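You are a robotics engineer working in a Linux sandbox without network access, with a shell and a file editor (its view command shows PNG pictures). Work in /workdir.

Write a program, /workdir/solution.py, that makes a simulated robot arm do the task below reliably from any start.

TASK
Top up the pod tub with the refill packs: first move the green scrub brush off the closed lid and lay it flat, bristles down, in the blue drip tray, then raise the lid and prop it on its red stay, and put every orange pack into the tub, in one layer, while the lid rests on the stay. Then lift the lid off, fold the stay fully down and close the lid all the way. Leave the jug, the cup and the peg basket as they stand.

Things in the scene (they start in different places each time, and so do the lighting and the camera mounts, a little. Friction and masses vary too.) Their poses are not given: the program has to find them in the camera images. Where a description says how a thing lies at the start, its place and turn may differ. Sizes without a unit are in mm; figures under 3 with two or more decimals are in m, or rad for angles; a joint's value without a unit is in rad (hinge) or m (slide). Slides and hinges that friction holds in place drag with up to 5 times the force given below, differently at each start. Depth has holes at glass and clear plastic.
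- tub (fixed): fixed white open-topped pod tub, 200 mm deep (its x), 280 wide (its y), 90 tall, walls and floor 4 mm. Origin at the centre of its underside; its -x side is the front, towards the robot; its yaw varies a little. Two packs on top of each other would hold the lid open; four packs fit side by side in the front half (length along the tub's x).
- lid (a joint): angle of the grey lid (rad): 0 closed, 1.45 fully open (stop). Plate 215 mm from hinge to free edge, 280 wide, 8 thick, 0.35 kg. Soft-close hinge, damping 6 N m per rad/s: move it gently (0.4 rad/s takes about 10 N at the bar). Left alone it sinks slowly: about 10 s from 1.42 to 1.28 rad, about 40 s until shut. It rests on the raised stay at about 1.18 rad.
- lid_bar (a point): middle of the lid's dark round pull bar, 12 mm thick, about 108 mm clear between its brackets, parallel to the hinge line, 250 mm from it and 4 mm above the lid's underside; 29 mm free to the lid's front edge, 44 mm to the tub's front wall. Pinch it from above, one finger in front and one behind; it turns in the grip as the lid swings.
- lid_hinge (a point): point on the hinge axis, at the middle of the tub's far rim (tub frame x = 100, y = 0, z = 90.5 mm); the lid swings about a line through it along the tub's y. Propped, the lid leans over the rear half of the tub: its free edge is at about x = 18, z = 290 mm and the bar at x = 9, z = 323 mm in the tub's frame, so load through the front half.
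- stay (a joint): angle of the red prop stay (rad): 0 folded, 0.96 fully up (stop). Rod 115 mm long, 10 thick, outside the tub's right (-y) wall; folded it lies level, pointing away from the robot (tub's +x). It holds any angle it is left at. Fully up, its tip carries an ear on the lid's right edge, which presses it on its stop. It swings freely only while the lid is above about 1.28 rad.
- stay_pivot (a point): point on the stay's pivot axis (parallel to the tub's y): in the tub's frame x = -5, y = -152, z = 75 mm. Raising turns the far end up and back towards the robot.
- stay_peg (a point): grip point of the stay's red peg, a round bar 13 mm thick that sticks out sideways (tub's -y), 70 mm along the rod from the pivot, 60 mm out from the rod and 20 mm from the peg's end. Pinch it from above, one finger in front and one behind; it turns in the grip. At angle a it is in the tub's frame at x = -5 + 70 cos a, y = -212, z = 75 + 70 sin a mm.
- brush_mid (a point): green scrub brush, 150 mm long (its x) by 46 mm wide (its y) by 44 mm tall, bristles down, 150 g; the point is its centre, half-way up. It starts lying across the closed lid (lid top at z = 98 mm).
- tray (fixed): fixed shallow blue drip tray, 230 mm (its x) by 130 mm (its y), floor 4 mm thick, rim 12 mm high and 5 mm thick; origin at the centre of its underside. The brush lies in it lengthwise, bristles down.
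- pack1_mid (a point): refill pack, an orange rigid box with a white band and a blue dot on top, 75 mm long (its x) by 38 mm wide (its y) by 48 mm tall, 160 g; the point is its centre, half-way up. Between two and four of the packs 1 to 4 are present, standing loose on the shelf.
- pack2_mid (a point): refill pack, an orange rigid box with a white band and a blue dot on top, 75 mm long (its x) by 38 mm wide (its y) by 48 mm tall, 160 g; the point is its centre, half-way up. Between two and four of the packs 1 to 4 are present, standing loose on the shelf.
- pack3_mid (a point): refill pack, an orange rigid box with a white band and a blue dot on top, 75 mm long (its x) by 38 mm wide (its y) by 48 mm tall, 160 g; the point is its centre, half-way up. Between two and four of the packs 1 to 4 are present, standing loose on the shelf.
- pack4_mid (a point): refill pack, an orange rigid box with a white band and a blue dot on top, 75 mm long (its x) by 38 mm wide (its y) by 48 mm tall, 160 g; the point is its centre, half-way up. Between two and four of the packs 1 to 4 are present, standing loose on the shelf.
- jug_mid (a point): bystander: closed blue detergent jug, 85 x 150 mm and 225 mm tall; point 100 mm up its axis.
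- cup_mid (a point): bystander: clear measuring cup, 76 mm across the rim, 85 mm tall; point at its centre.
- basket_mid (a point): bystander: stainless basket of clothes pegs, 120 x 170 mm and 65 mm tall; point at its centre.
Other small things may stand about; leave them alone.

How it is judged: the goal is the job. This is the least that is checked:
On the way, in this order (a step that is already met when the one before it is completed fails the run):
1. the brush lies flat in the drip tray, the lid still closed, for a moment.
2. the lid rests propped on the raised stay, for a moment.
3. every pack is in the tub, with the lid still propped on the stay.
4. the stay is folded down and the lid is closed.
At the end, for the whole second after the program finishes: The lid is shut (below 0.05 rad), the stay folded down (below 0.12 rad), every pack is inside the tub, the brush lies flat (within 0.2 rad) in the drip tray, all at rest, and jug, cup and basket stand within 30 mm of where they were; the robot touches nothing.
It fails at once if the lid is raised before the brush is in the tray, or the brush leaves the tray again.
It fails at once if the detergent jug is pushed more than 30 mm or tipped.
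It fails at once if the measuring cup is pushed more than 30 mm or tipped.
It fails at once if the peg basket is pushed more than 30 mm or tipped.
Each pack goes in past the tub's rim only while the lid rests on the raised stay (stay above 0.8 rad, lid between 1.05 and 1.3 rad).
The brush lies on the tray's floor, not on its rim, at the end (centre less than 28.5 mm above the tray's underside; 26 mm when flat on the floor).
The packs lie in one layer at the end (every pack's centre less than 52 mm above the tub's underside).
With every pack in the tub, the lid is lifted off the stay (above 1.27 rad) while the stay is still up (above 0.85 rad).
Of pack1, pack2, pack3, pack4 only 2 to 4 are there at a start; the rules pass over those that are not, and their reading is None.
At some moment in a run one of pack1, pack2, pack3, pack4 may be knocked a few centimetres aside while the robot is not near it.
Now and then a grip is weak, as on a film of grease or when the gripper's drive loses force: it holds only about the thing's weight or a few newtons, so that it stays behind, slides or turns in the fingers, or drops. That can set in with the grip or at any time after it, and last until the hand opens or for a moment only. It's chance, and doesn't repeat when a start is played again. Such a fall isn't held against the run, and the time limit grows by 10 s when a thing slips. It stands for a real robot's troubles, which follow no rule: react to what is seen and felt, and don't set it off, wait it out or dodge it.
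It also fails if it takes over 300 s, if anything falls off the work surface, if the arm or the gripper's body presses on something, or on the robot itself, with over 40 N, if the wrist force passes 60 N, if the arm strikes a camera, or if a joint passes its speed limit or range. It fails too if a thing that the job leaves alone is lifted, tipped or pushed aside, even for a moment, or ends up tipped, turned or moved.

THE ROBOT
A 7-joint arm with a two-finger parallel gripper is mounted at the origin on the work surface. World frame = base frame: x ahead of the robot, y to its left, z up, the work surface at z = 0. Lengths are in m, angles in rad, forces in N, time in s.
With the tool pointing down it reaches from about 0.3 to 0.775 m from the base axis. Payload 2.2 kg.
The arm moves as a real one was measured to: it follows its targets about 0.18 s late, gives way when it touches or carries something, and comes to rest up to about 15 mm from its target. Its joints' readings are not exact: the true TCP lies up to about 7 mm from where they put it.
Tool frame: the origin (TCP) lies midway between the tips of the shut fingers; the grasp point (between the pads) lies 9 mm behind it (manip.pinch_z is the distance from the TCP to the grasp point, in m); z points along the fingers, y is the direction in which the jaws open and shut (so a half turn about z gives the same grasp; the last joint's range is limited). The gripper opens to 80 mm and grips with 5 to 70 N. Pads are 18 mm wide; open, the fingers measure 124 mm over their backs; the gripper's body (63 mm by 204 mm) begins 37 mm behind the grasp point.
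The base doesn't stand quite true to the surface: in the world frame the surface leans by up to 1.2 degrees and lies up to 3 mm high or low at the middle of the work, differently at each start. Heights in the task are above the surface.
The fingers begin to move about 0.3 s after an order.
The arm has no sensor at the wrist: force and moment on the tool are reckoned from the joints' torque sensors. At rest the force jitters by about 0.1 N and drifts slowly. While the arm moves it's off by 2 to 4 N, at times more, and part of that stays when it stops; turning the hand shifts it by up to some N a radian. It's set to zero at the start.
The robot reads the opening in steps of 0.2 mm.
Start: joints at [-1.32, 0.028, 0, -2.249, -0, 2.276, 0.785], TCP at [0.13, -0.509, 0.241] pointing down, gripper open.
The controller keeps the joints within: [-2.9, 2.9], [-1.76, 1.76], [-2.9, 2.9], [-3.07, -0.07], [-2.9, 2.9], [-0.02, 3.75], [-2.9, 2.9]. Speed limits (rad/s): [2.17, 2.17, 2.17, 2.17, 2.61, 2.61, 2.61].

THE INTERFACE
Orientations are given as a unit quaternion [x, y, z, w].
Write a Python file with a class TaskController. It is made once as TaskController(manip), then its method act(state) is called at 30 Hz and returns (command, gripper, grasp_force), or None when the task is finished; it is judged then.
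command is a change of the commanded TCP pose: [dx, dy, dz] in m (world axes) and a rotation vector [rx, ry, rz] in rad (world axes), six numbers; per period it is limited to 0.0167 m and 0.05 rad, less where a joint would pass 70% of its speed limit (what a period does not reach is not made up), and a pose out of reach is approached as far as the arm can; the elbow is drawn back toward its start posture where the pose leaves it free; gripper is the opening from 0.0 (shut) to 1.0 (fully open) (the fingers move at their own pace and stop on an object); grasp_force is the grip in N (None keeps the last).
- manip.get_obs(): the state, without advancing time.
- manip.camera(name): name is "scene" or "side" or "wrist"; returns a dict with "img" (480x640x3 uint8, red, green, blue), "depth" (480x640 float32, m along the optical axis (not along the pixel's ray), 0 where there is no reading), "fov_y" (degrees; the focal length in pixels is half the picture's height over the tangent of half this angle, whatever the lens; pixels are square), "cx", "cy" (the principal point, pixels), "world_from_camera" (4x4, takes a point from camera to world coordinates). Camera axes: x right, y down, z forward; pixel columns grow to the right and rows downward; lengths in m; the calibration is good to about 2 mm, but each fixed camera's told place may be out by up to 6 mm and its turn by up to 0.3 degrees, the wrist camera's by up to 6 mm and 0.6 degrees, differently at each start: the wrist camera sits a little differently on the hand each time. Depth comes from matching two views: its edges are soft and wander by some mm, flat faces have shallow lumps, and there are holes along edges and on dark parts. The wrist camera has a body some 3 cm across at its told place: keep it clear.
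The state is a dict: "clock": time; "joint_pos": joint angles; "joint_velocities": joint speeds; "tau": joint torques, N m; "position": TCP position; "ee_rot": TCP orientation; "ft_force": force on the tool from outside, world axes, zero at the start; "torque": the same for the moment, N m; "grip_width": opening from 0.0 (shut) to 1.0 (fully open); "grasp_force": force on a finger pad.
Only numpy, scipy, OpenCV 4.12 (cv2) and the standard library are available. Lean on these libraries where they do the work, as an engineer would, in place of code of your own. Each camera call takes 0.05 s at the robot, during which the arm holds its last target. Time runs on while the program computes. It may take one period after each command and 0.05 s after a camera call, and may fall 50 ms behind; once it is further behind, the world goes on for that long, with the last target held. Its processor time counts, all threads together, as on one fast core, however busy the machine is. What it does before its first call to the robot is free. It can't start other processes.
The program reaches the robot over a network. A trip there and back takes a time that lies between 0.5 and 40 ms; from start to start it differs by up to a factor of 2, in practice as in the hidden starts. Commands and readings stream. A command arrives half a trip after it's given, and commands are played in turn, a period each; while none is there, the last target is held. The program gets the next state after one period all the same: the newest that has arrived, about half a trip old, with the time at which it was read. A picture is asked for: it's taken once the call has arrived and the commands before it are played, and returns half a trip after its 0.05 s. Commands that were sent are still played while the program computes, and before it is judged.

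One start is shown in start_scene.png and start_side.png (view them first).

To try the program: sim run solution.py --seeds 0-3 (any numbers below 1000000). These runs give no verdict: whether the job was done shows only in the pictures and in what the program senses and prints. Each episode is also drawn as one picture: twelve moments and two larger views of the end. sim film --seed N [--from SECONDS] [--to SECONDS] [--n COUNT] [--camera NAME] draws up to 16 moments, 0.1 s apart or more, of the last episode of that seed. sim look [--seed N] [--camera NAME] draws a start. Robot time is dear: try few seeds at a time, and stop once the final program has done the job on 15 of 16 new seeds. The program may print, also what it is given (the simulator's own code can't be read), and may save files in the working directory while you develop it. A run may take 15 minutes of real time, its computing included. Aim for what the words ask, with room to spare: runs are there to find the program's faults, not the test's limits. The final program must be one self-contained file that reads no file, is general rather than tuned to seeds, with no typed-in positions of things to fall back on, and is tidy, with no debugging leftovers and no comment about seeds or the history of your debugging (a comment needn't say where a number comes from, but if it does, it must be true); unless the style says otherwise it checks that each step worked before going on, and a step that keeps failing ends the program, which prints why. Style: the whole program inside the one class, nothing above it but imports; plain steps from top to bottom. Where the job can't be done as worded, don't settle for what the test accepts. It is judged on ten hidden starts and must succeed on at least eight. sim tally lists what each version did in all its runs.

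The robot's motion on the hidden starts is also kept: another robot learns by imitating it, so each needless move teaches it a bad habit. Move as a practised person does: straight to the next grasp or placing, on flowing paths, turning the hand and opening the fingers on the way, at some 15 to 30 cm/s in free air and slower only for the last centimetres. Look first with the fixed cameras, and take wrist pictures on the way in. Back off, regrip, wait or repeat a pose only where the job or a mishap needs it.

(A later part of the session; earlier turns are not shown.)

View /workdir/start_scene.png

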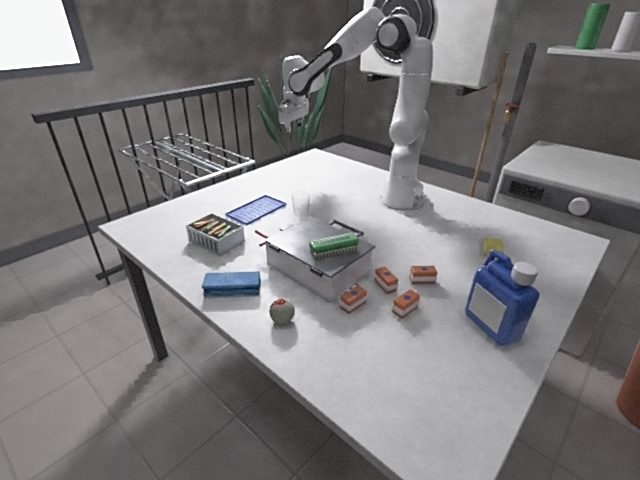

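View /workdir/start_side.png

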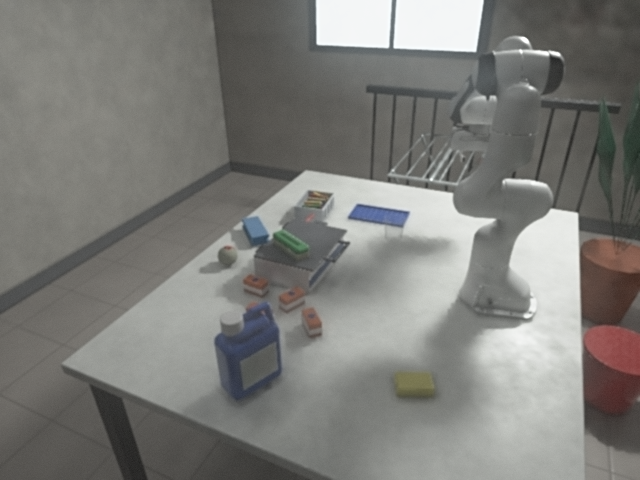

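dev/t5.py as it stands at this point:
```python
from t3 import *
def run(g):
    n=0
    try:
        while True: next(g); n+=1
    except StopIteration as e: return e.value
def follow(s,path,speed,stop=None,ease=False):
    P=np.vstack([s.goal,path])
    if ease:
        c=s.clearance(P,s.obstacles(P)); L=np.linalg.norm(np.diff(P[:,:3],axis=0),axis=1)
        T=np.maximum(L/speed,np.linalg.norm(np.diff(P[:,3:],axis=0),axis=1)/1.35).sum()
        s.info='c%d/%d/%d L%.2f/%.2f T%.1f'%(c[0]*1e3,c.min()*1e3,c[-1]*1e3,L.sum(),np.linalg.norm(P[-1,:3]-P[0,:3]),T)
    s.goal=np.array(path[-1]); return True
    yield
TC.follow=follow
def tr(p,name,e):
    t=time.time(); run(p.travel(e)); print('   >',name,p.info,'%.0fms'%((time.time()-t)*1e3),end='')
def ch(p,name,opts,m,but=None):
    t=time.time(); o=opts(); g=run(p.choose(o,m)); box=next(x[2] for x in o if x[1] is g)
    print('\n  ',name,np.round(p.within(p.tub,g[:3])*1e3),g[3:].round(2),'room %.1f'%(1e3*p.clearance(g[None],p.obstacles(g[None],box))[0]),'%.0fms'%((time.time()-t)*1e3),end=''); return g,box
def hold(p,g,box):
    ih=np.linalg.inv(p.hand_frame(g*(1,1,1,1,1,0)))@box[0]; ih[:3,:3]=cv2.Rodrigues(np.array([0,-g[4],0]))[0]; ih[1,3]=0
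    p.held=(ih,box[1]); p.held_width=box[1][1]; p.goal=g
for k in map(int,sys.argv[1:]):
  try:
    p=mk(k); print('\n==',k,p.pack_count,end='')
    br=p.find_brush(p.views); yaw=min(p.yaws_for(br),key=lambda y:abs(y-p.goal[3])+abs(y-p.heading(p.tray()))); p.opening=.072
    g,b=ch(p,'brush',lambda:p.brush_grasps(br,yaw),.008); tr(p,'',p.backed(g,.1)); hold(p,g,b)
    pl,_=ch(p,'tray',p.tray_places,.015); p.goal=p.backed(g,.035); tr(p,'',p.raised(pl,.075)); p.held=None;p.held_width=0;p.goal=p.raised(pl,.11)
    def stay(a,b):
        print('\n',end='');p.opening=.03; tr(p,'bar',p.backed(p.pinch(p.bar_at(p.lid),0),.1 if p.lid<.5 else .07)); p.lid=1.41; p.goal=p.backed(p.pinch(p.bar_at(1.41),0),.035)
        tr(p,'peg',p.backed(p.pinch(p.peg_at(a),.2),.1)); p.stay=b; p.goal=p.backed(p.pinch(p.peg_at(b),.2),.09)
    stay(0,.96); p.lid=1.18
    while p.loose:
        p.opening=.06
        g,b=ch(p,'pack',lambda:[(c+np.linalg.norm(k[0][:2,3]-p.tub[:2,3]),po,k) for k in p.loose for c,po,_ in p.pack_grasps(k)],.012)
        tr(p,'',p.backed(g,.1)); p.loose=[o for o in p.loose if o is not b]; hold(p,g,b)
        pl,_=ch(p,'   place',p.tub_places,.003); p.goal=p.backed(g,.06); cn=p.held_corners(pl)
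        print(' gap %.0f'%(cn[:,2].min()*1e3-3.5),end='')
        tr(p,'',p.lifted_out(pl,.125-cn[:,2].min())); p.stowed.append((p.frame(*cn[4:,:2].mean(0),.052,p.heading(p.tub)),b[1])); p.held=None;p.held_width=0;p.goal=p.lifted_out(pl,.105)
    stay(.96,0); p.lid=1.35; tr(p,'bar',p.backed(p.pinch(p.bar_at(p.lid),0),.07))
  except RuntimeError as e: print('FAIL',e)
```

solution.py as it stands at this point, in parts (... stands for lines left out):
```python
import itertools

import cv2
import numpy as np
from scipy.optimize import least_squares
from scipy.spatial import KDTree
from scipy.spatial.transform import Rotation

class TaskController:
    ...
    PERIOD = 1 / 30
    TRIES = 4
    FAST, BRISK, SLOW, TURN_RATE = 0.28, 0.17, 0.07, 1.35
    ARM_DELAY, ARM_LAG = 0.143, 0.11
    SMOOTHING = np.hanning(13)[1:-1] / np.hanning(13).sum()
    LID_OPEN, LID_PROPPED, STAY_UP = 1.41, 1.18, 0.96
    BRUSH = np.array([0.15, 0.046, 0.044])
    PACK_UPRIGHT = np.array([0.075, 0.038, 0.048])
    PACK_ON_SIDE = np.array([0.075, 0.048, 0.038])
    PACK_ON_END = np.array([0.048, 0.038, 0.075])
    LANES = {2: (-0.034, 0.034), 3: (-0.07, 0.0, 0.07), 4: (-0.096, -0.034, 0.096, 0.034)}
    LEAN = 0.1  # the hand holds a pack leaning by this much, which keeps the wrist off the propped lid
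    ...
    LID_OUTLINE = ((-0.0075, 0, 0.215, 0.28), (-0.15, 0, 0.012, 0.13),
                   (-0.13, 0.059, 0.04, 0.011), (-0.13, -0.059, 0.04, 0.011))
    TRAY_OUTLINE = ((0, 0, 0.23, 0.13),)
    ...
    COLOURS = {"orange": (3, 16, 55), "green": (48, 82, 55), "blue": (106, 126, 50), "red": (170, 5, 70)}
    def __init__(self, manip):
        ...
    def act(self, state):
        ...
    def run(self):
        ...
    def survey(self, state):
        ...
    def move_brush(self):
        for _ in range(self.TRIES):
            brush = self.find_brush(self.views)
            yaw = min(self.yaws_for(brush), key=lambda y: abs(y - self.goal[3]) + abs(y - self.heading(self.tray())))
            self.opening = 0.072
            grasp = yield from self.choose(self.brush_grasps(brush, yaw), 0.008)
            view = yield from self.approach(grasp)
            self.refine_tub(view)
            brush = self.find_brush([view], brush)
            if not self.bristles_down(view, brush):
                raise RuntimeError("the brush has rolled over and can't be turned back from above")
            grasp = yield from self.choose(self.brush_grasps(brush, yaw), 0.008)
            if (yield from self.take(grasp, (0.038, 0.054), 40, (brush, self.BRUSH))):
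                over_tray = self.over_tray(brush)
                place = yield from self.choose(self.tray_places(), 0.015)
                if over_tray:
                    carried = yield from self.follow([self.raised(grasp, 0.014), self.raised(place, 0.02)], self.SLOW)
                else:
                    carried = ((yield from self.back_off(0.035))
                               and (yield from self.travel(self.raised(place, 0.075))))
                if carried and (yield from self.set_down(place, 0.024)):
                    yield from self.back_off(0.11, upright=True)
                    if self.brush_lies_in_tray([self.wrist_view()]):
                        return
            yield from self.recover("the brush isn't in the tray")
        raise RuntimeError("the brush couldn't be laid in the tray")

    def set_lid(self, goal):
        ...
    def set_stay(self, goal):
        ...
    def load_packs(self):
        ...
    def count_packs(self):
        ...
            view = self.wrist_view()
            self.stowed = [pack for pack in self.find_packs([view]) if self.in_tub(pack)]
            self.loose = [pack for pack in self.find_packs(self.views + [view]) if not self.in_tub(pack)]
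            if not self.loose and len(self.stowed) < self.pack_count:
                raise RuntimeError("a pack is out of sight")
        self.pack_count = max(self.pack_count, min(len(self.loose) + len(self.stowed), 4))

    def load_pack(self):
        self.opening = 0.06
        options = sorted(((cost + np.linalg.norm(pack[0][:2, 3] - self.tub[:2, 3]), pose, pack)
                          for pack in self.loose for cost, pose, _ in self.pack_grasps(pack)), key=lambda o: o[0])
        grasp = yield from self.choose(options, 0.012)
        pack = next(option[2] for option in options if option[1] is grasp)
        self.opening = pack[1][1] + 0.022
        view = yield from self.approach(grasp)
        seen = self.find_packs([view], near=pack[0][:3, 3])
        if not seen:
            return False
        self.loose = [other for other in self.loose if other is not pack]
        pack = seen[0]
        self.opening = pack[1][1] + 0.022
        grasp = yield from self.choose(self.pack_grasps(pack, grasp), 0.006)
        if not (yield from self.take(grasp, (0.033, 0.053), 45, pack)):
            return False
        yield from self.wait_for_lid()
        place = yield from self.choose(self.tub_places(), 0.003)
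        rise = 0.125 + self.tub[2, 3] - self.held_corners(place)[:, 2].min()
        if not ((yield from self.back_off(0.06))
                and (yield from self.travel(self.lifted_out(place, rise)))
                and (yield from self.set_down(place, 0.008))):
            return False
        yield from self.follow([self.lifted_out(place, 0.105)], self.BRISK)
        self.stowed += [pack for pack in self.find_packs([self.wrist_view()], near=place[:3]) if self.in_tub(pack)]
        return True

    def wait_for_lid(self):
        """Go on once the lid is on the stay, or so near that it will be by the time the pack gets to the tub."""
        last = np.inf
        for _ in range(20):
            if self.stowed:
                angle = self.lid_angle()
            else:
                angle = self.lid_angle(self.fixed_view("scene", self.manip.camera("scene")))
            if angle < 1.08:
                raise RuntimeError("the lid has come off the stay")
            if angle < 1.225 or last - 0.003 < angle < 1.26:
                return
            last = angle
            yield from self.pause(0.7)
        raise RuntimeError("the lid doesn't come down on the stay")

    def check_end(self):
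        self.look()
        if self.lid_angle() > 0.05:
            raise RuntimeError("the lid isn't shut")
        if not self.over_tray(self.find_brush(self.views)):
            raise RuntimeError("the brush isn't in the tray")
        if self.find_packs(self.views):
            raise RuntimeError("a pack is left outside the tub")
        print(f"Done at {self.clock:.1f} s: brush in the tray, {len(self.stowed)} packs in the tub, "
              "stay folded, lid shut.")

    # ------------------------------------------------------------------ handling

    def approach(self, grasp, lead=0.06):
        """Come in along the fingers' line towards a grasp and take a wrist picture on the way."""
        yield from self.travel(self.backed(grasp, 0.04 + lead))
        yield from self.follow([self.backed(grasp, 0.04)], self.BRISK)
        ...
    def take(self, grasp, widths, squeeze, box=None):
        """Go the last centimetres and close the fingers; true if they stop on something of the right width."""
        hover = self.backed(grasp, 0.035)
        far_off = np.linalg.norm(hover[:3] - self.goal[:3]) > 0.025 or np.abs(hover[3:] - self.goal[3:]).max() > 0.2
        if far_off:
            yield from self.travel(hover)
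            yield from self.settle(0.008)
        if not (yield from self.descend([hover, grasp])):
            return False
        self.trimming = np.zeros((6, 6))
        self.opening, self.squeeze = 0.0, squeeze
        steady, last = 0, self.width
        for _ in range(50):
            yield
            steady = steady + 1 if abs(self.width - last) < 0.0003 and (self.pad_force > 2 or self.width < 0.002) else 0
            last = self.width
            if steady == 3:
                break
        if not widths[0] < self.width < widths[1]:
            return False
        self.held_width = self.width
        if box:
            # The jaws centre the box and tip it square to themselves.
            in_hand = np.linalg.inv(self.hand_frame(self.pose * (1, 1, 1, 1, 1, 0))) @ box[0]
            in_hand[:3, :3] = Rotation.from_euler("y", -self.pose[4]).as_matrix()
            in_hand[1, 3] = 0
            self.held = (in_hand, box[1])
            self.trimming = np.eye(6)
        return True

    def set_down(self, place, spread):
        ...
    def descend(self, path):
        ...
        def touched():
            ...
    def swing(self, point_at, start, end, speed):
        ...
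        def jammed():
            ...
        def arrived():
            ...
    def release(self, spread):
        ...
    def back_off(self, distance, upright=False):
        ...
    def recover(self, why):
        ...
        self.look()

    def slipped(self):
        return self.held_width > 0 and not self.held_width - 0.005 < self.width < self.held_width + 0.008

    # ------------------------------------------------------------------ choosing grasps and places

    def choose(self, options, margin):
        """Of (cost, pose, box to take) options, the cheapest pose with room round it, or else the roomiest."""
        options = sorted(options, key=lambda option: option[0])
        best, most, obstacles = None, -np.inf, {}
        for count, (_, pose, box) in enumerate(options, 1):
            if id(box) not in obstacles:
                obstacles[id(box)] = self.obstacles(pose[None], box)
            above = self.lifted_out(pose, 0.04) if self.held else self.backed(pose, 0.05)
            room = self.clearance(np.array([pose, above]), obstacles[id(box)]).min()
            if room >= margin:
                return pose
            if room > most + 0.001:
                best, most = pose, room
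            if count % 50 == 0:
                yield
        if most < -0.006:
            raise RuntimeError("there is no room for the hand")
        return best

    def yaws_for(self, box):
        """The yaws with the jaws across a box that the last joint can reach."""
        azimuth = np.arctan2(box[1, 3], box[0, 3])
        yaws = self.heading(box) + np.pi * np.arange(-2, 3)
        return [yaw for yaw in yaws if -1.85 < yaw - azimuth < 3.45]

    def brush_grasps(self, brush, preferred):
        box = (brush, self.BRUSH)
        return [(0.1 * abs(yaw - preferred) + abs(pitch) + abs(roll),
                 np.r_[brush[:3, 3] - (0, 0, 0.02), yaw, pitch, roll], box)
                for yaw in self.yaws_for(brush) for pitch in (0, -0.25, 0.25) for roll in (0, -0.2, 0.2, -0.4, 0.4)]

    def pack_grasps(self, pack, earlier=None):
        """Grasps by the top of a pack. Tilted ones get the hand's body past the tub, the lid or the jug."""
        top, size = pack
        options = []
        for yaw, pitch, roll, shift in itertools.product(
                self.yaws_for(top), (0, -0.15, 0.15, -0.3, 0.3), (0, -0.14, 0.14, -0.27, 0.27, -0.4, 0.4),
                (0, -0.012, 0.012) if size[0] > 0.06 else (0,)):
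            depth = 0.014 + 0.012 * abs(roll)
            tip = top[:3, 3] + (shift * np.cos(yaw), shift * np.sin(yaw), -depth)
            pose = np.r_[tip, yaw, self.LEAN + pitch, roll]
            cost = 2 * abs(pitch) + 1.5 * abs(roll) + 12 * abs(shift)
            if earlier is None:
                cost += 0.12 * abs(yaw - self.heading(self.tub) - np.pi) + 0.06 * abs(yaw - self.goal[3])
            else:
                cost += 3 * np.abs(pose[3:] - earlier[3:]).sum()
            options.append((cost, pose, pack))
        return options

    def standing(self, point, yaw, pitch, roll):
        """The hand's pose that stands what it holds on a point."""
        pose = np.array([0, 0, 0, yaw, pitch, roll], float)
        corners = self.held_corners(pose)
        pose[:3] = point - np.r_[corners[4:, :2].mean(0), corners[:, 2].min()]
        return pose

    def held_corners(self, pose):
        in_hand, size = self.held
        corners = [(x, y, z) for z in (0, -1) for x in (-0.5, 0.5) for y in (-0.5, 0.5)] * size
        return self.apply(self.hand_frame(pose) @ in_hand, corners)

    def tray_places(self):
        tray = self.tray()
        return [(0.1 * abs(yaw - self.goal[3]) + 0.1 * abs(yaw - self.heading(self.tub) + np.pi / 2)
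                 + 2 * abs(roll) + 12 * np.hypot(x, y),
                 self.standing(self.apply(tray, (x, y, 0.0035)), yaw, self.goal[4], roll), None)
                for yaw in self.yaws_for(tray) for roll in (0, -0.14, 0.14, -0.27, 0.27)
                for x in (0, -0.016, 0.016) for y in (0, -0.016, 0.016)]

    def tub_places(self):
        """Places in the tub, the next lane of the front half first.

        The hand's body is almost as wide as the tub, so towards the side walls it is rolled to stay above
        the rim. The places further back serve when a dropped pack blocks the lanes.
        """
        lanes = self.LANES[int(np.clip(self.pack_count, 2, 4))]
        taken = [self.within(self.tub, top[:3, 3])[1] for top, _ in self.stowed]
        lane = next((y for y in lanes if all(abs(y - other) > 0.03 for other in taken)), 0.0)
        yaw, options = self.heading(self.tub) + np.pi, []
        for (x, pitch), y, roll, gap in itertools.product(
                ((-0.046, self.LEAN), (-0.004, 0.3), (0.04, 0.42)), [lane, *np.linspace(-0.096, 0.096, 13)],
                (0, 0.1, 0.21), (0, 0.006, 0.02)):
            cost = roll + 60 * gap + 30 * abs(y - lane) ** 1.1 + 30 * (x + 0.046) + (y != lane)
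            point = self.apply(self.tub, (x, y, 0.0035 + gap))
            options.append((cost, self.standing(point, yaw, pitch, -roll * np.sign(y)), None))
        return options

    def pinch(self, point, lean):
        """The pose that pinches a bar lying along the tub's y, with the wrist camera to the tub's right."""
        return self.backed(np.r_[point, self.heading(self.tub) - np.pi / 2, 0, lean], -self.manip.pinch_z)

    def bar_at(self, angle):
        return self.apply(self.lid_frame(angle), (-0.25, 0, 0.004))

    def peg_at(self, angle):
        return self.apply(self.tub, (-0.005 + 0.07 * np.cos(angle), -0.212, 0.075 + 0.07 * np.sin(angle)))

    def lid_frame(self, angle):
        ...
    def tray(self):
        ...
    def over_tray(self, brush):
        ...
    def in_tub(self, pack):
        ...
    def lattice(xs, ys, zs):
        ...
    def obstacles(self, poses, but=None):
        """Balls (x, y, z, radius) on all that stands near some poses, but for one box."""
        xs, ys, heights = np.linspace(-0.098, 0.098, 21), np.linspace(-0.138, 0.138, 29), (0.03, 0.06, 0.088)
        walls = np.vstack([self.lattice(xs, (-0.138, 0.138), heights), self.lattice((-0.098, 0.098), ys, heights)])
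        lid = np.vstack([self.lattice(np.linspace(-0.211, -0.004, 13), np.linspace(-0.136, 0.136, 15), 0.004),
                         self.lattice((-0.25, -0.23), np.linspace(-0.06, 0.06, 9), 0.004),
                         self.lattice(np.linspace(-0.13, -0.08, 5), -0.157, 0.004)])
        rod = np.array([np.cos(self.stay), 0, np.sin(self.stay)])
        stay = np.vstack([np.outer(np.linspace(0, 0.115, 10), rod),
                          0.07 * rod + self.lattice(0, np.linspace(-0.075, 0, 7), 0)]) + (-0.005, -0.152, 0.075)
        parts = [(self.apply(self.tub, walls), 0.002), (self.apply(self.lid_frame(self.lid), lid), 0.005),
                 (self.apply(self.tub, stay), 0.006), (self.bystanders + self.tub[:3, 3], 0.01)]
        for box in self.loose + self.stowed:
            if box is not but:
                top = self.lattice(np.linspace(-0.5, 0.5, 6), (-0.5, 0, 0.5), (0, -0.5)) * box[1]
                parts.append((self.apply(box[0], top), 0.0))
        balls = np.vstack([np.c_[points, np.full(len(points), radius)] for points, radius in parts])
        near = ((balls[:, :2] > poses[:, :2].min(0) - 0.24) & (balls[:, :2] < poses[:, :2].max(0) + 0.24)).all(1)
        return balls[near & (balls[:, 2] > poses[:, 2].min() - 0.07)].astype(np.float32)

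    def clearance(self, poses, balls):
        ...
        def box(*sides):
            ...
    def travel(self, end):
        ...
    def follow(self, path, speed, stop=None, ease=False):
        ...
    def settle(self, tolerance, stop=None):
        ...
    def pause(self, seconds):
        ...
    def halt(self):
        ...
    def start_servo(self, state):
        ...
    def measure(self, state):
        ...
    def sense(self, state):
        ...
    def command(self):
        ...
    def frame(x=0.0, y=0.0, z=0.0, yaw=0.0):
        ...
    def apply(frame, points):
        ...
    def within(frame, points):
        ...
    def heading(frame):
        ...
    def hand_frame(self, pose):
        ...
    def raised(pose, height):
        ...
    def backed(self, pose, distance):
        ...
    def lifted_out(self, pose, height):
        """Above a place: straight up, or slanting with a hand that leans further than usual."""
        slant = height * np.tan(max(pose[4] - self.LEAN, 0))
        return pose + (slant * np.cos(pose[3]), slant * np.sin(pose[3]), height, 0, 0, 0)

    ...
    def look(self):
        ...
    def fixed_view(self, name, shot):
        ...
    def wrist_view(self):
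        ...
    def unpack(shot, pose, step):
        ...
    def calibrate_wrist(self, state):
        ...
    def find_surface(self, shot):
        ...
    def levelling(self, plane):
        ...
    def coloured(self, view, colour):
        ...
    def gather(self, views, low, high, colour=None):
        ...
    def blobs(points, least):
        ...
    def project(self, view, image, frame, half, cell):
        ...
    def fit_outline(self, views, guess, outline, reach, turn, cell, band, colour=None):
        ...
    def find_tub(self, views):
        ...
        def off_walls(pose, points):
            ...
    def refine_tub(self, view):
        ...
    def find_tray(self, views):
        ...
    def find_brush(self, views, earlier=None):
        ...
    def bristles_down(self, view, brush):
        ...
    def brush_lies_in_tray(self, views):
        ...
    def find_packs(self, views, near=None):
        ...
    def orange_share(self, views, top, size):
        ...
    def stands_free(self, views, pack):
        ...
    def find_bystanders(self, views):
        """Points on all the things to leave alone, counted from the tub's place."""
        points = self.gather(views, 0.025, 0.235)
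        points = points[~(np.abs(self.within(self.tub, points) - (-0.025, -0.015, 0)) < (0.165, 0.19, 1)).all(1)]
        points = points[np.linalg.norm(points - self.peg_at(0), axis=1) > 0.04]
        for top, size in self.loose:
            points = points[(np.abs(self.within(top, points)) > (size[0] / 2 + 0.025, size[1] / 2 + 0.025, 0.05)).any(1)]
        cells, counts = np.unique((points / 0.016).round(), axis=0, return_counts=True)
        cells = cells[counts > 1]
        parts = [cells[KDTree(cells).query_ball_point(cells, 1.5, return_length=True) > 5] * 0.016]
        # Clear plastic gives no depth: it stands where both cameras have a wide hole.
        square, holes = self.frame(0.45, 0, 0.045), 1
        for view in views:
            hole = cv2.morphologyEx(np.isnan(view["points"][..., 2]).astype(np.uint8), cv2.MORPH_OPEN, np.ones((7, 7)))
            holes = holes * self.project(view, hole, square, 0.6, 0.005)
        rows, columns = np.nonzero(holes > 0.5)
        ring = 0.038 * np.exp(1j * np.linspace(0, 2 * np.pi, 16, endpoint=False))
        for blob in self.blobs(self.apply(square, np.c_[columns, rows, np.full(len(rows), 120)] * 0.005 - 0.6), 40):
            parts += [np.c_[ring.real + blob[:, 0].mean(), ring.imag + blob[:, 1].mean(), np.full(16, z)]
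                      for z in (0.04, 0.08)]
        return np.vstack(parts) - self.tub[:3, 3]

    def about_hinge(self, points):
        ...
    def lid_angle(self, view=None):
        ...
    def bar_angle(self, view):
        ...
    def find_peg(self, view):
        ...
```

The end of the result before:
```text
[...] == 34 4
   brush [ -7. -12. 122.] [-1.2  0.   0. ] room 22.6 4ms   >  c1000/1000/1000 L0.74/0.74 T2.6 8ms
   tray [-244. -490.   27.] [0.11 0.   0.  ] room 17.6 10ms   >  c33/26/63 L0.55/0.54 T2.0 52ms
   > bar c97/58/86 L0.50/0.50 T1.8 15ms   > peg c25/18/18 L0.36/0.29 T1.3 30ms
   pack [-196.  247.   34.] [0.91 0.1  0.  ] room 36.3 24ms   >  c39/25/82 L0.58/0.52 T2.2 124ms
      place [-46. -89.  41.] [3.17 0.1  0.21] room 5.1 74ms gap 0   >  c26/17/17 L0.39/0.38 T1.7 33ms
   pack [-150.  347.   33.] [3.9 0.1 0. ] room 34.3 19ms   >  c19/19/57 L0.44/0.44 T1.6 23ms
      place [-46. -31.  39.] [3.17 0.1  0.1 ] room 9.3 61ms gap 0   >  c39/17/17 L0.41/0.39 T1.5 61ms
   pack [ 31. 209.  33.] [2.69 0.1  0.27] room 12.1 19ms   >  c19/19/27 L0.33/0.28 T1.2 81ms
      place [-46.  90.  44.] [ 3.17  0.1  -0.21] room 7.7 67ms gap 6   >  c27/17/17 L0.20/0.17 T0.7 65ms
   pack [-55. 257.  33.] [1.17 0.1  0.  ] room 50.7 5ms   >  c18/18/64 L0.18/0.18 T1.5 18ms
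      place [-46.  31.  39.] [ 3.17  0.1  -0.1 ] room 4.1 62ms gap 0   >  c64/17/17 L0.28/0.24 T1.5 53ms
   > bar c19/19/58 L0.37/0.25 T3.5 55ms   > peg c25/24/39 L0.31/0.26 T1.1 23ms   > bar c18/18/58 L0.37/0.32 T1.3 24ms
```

```bash
cd /workdir; cat > dev/ed.py <<'E'
s=open('/workdir/solution.py').read()
def r(a,b,n=1):
    global s
    assert s.count(a)==n,(s.count(a),a)
    s=s.replace(a,b)
def between(a,b,new):
    global s
    i=s.index(a); j=s.index(b,i); s=s[:i]+new+s[j:]
def save(): open('/workdir/solution.py','w').write(s)
E
cd dev; python3 - <<'E'
from ed import *
r("import itertools\n","import heapq\nimport itertools\n")
r("grasp = yield from self.choose(self.brush_grasps(brush, yaw), 0.008)","grasp, _ = yield from self.choose(self.brush_grasps(brush, yaw), 0.008)",2)
r("place = yield from self.choose(self.tray_places(), 0.015)","place, _ = yield from self.choose(self.tray_places(), 0.014)")
between("    def load_pack(self)","    def wait_for_lid",'''    def load_pack(self):
        """Take the handiest loose pack and stand it in the tub; false if that went wrong."""
        self.opening = 0.06
        options = heapq.merge(*[self.pack_grasps(pack) for pack in self.loose], key=lambda option: option[0])
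        grasp, pack = yield from self.choose(options, 0.008, self.end_grasps(self.loose))
        endwise = self.span(pack, grasp) > 0.06
        self.opening = min(self.span(pack, grasp) + 0.022, 0.08)
        view = yield from self.approach(grasp)
        if endwise:
            yield from self.settle(0.001)
            view = self.wrist_view()
        seen = self.find_packs([view], near=pack[0][:3, 3])
        self.loose = [other for other in self.loose if other is not pack] + seen
        if not seen:
            return False
        self.opening = 0.08 if endwise else seen[0][1][1] + 0.022
        options = self.end_grasps(seen, grasp) if endwise else self.pack_grasps(seen[0], grasp)
        grasp, pack = yield from self.choose(options, 0.004, self.end_grasps(seen))
        width = self.span(pack, grasp)
        self.opening = min(width + 0.022, 0.08)
        if not (yield from self.take(grasp, (0.07, 0.079) if width > 0.06 else (0.033, 0.053), 45, pack)):
            return False
        self.loose.pop()
        if width > 0.06:
            return (yield from self.move_into_open())
        yield from self.wait_for_lid()
        place, _ = yield from self.choose(self.tub_places(), 0.003)
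        rise = 0.125 + self.tub[2, 3] - self.held_corners(place)[:, 2].min()
        if not ((yield from self.back_off(0.06))
                and (yield from self.travel(self.lifted_out(place, rise)))
                and (yield from self.set_down(place, 0.008))):
            return False
        yield from self.follow([self.lifted_out(place, 0.105)], self.BRISK)
        self.stowed += [pack for pack in self.find_packs([self.wrist_view()], near=place[:3]) if self.in_tub(pack)]
        return True

    def move_into_open(self):
        """A pack held by its ends won't fit in its lane: stand it where it can be taken by its sides."""
        bottom = self.held_corners(self.goal)[4:].mean(0)
        spots = self.lattice(np.linspace(-0.2, 0.2, 21), np.linspace(-0.2, 0.2, 21), 0) + bottom * (1, 1, 0)
        spots[:, 2] = self.tub[2, 3] if bottom[2] > 0.02 else bottom[2]
        balls = self.obstacles(spots)
        gaps = np.linalg.norm(spots[:, None, :2] - balls[:, :2], axis=2) - np.where(balls[:, 2] > 0.065, 0.125, 0.06)
        radius = np.hypot(spots[:, 0], spots[:, 1])
        spots = spots[(gaps.min(1) > 0) & (radius > 0.38) & (radius < 0.7)]
        costs = np.linalg.norm(spots - bottom, axis=1) + 0.3 * np.linalg.norm(spots - self.tub[:3, 3], axis=1)
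        place, _ = yield from self.choose(
            ((costs[i], self.standing(spots[i], *self.goal[3:5], 0), None) for i in np.argsort(costs)), 0.012)
        if not ((yield from self.back_off(0.025))
                and (yield from self.travel(self.raised(place, 0.025)))
                and (yield from self.set_down(place, 0.008))):
            return False
        yield from self.back_off(0.06)
        return True

''')
r("""        if far_off:
            yield from self.travel(hover)
            yield from self.settle(0.008)
""","""        if far_off:
            yield from self.travel(hover)
            yield from self.settle(0.008)
        if widths[0] > 0.06:
            # The open jaws are hardly wider than the thing: line up just above it.
            hover = self.backed(grasp, 0.027)
            yield from self.follow([hover], self.SLOW)
            yield from self.pause(0.4)
            yield from self.settle(0.0008)
""")
r("""            self.held = (in_hand, box[1])
""","""            self.held = (in_hand, box[1] if self.span(box, grasp) == box[1][1] else box[1][[1, 0, 2]])
""")
between("    def choose(","    def yaws_for",'''    def choose(self, options, margin, last_resort=()):
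        """Of (cost, pose, box to take) in order of cost, the first with room round it, or else the roomiest."""
        best, most, obstacles = None, -np.inf, {}
        for group in (options, last_resort):
            for count, (_, pose, box) in enumerate(group, 1):
                if id(box) not in obstacles:
                    obstacles[id(box)] = self.obstacles(pose[None], box)
                way_in = np.array([(self.backed if box else self.lifted_out)(pose, up) for up in (0, 0.04, 0.09)])
                room = self.clearance(way_in[:1], obstacles[id(box)])[0]
                if room > most + 0.001:
                    room = min(room, (self.clearance(way_in[1:], obstacles[id(box)]) - (0, 0.008)).min())
                if room >= margin:
                    return pose, box
                if room > most + 0.001:
                    best, most = (pose, box), room
                if count % 50 == 0:
                    yield
            if most > 0.001:
                break
        if most < -0.005:
            raise RuntimeError("there is no room for the hand")
        return best

    def span(self, box, grasp):
        """The box's size between the jaws."""
        return box[1][1] if abs(np.sin(grasp[3] - self.heading(box[0]))) < 0.7 else box[1][0]

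''')
between("    def brush_grasps(","    def standing",'''    def brush_grasps(self, brush, preferred):
        box = (brush, self.BRUSH)
        for cost, yaw, pitch, roll in sorted(
                (0.1 * abs(yaw - preferred) + abs(pitch) + abs(roll), yaw, pitch, roll) for yaw, pitch, roll in
                itertools.product(self.yaws_for(brush), (0, -0.25, 0.25), (0, -0.2, 0.2, -0.4, 0.4))):
            yield cost, np.r_[brush[:3, 3] - (0, 0, 0.02), yaw, pitch, roll], box

    def pack_grasps(self, pack, earlier=None):
        """Grasps across the top of a pack. Tilted ones get the hand's body past the tub, the lid or the jug."""
        (top, size), options = pack, []
        distance, tub_yaw = np.linalg.norm(top[:2, 3] - self.tub[:2, 3]), self.heading(self.tub)
        for yaw, pitch, roll, shift in itertools.product(
                self.yaws_for(top), self.LEAN + np.array([0, -0.15, 0.15, -0.3, 0.3]),
                (0, -0.14, 0.14, -0.27, 0.27, -0.4, 0.4), (0, -0.011, 0.011) if size[0] > 0.06 else (0,)):
            cost = 2 * abs(pitch - self.LEAN) + 1.5 * abs(roll) + 35 * abs(shift)
            if earlier is None:
                cost += distance + 0.12 * abs(yaw - tub_yaw - np.pi) + 0.06 * abs(yaw - self.goal[3])
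            else:
                cost += 3 * (abs(yaw - earlier[3]) + abs(pitch - earlier[4]) + abs(roll - earlier[5]))
            options.append((cost, yaw, pitch, roll, shift))
        for cost, yaw, pitch, roll, shift in sorted(options):
            tip = top[:3, 3] + (shift * np.cos(yaw), shift * np.sin(yaw), -0.014 - 0.012 * abs(roll))
            yield cost, np.r_[tip, yaw, pitch, roll], pack

    def end_grasps(self, packs, earlier=None):
        """Grasps end to end, for a pack that stands too close beside something tall."""
        for pitch, pack in itertools.product((0, 0.2, -0.2, 0.4, -0.4, -0.55, -0.7), packs):
            for yaw in self.yaws_for(pack[0] @ self.frame(yaw=np.pi / 2)):
                if earlier is None or abs(yaw - earlier[3]) < 1 and abs(pitch) >= abs(earlier[4]):
                    yield abs(pitch), self.backed(np.r_[pack[0][:3, 3] - (0, 0, 0.008), yaw, pitch, 0], -0.009), pack

''')
between("    def tray_places(","    def pinch",'''    def tray_places(self):
        """Places in the tray: its middle, or a little aside and rolled where the tub or the cup is near."""
        tray, next_yaw = self.tray(), self.heading(self.tub) - np.pi / 2
        for cost, yaw, roll, x, y in sorted(
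                (0.1 * abs(yaw - self.goal[3]) + 0.1 * abs(yaw - next_yaw) + 2 * abs(roll) + 12 * np.hypot(x, y),
                 yaw, roll, x, y) for yaw, roll, x, y in itertools.product(
                    self.yaws_for(tray), (0, -0.14, 0.14, -0.27, 0.27), (0, -0.016, 0.016), (0, -0.016, 0.016))):
            yield cost, self.standing(self.apply(tray, (x, y, 0.0035)), yaw, self.goal[4], roll), None

    def tub_places(self):
        """Places in the tub, the next lane of the front half first.

        The hand's body is almost as wide as the tub, so towards the side walls it is rolled to stay above
        the rim. The places further back serve when a dropped pack blocks the lanes.
        """
        lanes = self.LANES[int(np.clip(self.pack_count, 2, 4))]
        taken = [self.within(self.tub, top[:3, 3])[1] for top, _ in self.stowed]
        lane = next((y for y in lanes if all(abs(y - other) > 0.03 for other in taken)), 0.0)
        sides = [(0.0, lane), (0.1, lane - 0.004), (0.1, lane + 0.004)]
        sides += [(1.5 + 8 * abs(y - lane), y) for y in np.linspace(-0.096, 0.096, 13)]
        rows = ((0, -0.046, self.LEAN), (0.15, -0.035, self.LEAN), (0.2, -0.048, 0.2), (0.5, -0.034, 0.22),
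                (2, 0.0, 0.32), (2.5, 0.042, 0.42))
        for cost, x, y, pitch, roll, gap in sorted(
                (row_cost + side_cost + roll + 60 * gap, x, y, pitch, roll, gap)
                for (row_cost, x, pitch), (side_cost, y), roll, gap in
                itertools.product(rows, sides, (0, 0.1, 0.21, 0.28), (0, 0.005, 0.014))
                if roll * 0.3 < abs(y) + 0.001):
            point = self.apply(self.tub, (x, y, 0.0035 + gap))
            yield cost, self.standing(point, self.heading(self.tub) + np.pi, pitch, -roll * np.sign(y)), None

''')
r("""        slant = height * np.tan(max(pose[4] - self.LEAN, 0))
""","""        slant = height * np.tan(max(pose[4] - 2.2 * self.LEAN, 0))
""")
between("        cells, counts = np.unique((points / 0.016)","        # Clear plastic","""        cells, cell, counts = np.unique((points / 0.014).round(), axis=0, return_inverse=True, return_counts=True)
        means = np.c_[tuple(np.bincount(cell.ravel(), axis) / counts for axis in points.T)][counts > 1]
        parts = [means[KDTree(means).query_ball_point(means, 0.02, return_length=True) > 5]]
""")
r("self.tub[:3, 3], 0.01)]","self.tub[:3, 3], 0.008)]")
save()
t=open('t5.py').read()
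t=t.replace("def ch(p,name,opts,m,but=None):","def ch(p,name,opts,m,lr=()):").replace("g=run(p.choose(o,m)); box=next(x[2] for x in o if x[1] is g)","g,box=run(p.choose(o,m,lr))")
t=t.replace("lambda:[(c+np.linalg.norm(k[0][:2,3]-p.tub[:2,3]),po,k) for k in p.loose for c,po,_ in p.pack_grasps(k)],.012)","lambda:heapq.merge(*[p.pack_grasps(k) for k in p.loose],key=lambda o:o[0]),.008,p.end_grasps(p.loose))\n        if p.span(b,g)>.06: print(' ENDWISE',end=''); tr(p,'',p.backed(g,.1)); p.loose=[o for o in p.loose if o is not b]; p.pack_count-=1; continue")
open('t5.py','w').write('import heapq\n'+t)
E
OMP_NUM_THREADS=1 python3 t5.py $(seq 0 35) > log5; grep -E "FAIL|ENDW" log5; echo; grep -E "place" log5 | awk '{print}' | grep -v "gap -\?0 "; echo;  grep -E "^   pack" log5 | grep -v "0.1  0.  \]\|0.1 0. \]" ; grep tray log5 | cut -c1-90 | grep -v "0.   0.  \]\|0.    0.  \]"
```

```text
   pack [-162.  539.   33.] [ 1.62 -0.55  0.  ] room 11.1 205ms ENDWISE   >  c19/19/66 L0.42/0.42 T1.5 18ms
   pack [-65. 421.  31.] [ 1.57 -0.55  0.  ] room 18.3 241ms ENDWISE   >  c19/19/74 L0.30/0.28 T1.3 58ms
   pack [-161.  585.   28.] [3.96 0.   0.  ] room 11.4 215ms ENDWISE   >  c14/14/31 L0.51/0.51 T1.8 19ms

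      place [-46.  67.  44.] [ 3.04  0.1  -0.1 ] room 4.6 25ms gap 5   >  c64/17/17 L0.35/0.35 T2.8 29ms
      place [-46.  90.  41.] [ 3.04  0.1  -0.21] room 5.2 38ms gap 5   >  c38/17/17 L0.18/0.16 T0.6 43ms
      place [-35.  64.  43.] [ 3.07  0.1  -0.21] room 3.2 47ms gap 5   >  c55/6/6 L0.22/0.20 T0.8 64ms
      place [-46.  90.  41.] [ 3.19  0.1  -0.21] room 5.2 43ms gap 5   >  c47/17/17 L0.21/0.19 T0.8 71ms
      place [-51.  64.  45.] [ 3.16  0.2  -0.21] room 4.2 55ms gap 5   >  c34/23/37 L0.48/0.48 T1.7 22ms
      place [-46.  90.  41.] [ 3.16  0.1  -0.21] room 5.2 61ms gap 5   >  c41/17/17 L0.27/0.27 T1.0 45ms
      place [-51.  64.  45.] [ 3.06  0.2  -0.21] room 4.2 52ms gap 5   >  c57/31/37 L0.19/0.17 T1.0 42ms
      place [-46.  67.  44.] [ 3.14  0.1  -0.1 ] room 4.6 45ms gap 5   >  c149/17/17 L0.36/0.36 T1.3 53ms
      place [-35.  64.  43.] [ 3.1   0.1  -0.21] room 3.2 47ms gap 5   >  c61/6/6 L0.23/0.21 T0.8 56ms
      place [-46.  67.  44.] [ 3.1  0.1 -0.1] room 4.6 42ms gap 5   >  c29/17/17 L0.36/0.36 T1.3 49ms

   pack [-181.  321.   32.] [ 3.26  0.1  -0.14] room 9.4 5ms   >  c19/19/28 L0.34/0.34 T1.2 14ms
   pack [-79. 414.  34.] [-0.78  0.1   0.  ] room 52.3 17ms   >  c19/19/87 L0.45/0.41 T2.8 50ms
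   pack [-112.  401.   30.] [ 1.29  0.1  -0.14] room 13.8 5ms   >  c19/19/34 L0.45/0.45 T1.6 18ms
   pack [-78. 315.  34.] [ 3.73  0.1  -0.14] room 8.4 25ms   >  c19/19/36 L0.39/0.39 T1.4 18ms
   pack [-60. 206.  29.] [3.16 0.1  0.4 ] room 11.1 35ms   >  c19/19/33 L0.28/0.28 T1.0 13ms
   pack [ 38. 202.  28.] [3.27 0.1  0.4 ] room 7.8 182ms   >  c19/19/26 L0.19/0.16 T0.7 59ms
   pack [-122.  192.   30.] [3.97 0.1  0.4 ] room 9.4 25ms   >  c19/19/70 L0.17/0.17 T0.8 17ms
   pack [-137.  204.   29.] [3.34 0.1  0.27] room 9.4 12ms   >  c19/19/55 L0.25/0.25 T0.9 15ms
   pack [-89. 237.  31.] [ 0.68  0.1  -0.14] room 13.5 5ms   >  c19/19/78 L0.30/0.29 T1.8 25ms
   pack [ 26. 233.  27.] [3.43 0.1  0.4 ] room 19.1 30ms   >  c19/19/59 L0.32/0.31 T1.1 24ms
   pack [-110.  408.   30.] [-0.44  0.4   0.4 ] room 7.2 194ms   >  c19/19/52 L0.27/0.27 T2.7 19ms
   pack [-110.  233.   31.] [3.24 0.1  0.27] room 15.4 17ms   >  c19/19/93 L0.30/0.30 T1.1 16ms
   pack [-162.  539.   33.] [ 1.62 -0.55  0.  ] room 11.1 205ms ENDWISE   >  c19/19/66 L0.42/0.42 T1.5 18ms
   pack [-114.  207.   35.] [2.8  0.25 0.  ] room 13.7 11ms   >  c19/19/68 L0.26/0.26 T0.9 13ms
   pack [-106.  320.   32.] [ 1.33 -0.2   0.14] room 12.3 49ms   >  c13/13/45 L0.22/0.22 T1.3 18ms
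   pack [-32. 407.  34.] [-0.88  0.1   0.  ] room 13.5 20ms   >  c19/19/32 L0.33/0.31 T3.0 33ms
   pack [-78. 460.  31.] [ 3.28  0.1  -0.14] room 8.3 6ms   >  c19/19/25 L0.36/0.36 T1.3 13ms
   pack [-93. 320.  32.] [ 3.05  0.1  -0.27] room 9.7 12ms   >  c19/19/37 L0.21/0.21 T0.8 13ms
   pack [-187.  399.   30.] [ 3.24  0.1  -0.27] room 21.1 11ms   >  c19/19/40 L0.32/0.32 T1.1 13ms
   pack [-27. 476.  32.] [ 2.41  0.1  -0.14] room 22.1 8ms   >  c18/18/28 L0.54/0.54 T1.9 46ms
   pack [-159.  521.   29.] [ 2.05  0.1  -0.4 ] room 14.3 24ms   >  c19/19/64 L0.53/0.53 T1.9 22ms
   pack [-53. 230.  32.] [ 0.77  0.1  -0.14] room 10.6 8ms   >  c39/16/16 L0.64/0.47 T2.3 206ms
   pack [-206.  288.   33.] [ 1.42  0.1  -0.14] room 15.7 5ms   >  c19/19/35 L0.37/0.37 T1.3 18ms
   pack [-46. 356.  31.] [ 2.11  0.1  -0.4 ] room 9.1 48ms   >  c19/19/128 L0.38/0.38 T1.4 29ms
   pack [-171.  104.   27.] [ 1.71  0.1  -0.4 ] room 17.2 22ms   >  c19/19/84 L0.20/0.20 T1.0 18ms
   pack [-55. 508.  32.] [ 2.18 -0.05  0.  ] room 12.1 9ms   >  c19/19/26 L0.42/0.42 T1.5 23ms
   pack [-65. 421.  31.] [ 1.57 -0.55  0.  ] room 18.3 241ms ENDWISE   >  c19/19/74 L0.30/0.28 T1.3 58ms
   pack [-125.  303.   33.] [ 3.19  0.1  -0.14] room 13.5 10ms   >  c18/18/44 L0.36/0.36 T1.3 16ms
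   pack [-177.  174.   30.] [3.69 0.1  0.27] room 17.9 15ms   >  c19/19/87 L0.25/0.25 T0.9 21ms
   pack [-39. 530.  29.] [ 3.46  0.25 -0.4 ] room 8.4 89ms   >  c19/19/53 L0.52/0.52 T1.8 18ms
   pack [-161.  585.   28.] [3.96 0.   0.  ] room 11.4 215ms ENDWISE   >  c14/14/31 L0.51/0.51 T1.8 19ms
   pack [-230.  314.   29.] [ 1.94 -0.05 -0.4 ] room 14.0 59ms   >  c19/19/48 L0.39/0.39 T1.4 22ms
   pack [ 31. 209.  33.] [2.69 0.1  0.27] room 12.1 12ms   >  c19/19/27 L0.19/0.17 T0.7 42ms
   pack [-92. 438.  29.] [ 2.87  0.4  -0.4 ] room 12.5 184ms   >  c19/19/71 L0.34/0.34 T1.2 23ms
   tray [-120. -407.   27.] [0. 0. 0.] room 87.7 4ms   >  c32/24/87 L0.39/0.39 T1.4 34ms
   tray [-142. -569.   27.] [-0.1  0.   0. ] room 120.8 4ms   >  c29/23/137 L0.59/0.59 T2.
   tray [-105. -402.   27.] [0. 0. 0.] room 134.2 4ms   >  c30/26/145 L0.49/0.48 T1.8 49ms
   tray [-276. -488.   27.] [-0.1  0.   0. ] room 38.0 4ms   >  c31/30/74 L0.51/0.50 T1.8 
   tray [ -36. -271.   33.] [-0.02  0.    0.27] room 23.1 36ms   >  c27/23/27 L0.24/0.23 T
   tray [ -54. -479.   27.] [0.1 0.  0. ] room 62.5 4ms   >  c29/26/66 L0.52/0.51 T1.8 38m
   tray [-100. -332.   27.] [-0.1  0.   0. ] room 76.7 4ms   >  c29/23/92 L0.38/0.37 T1.3
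```

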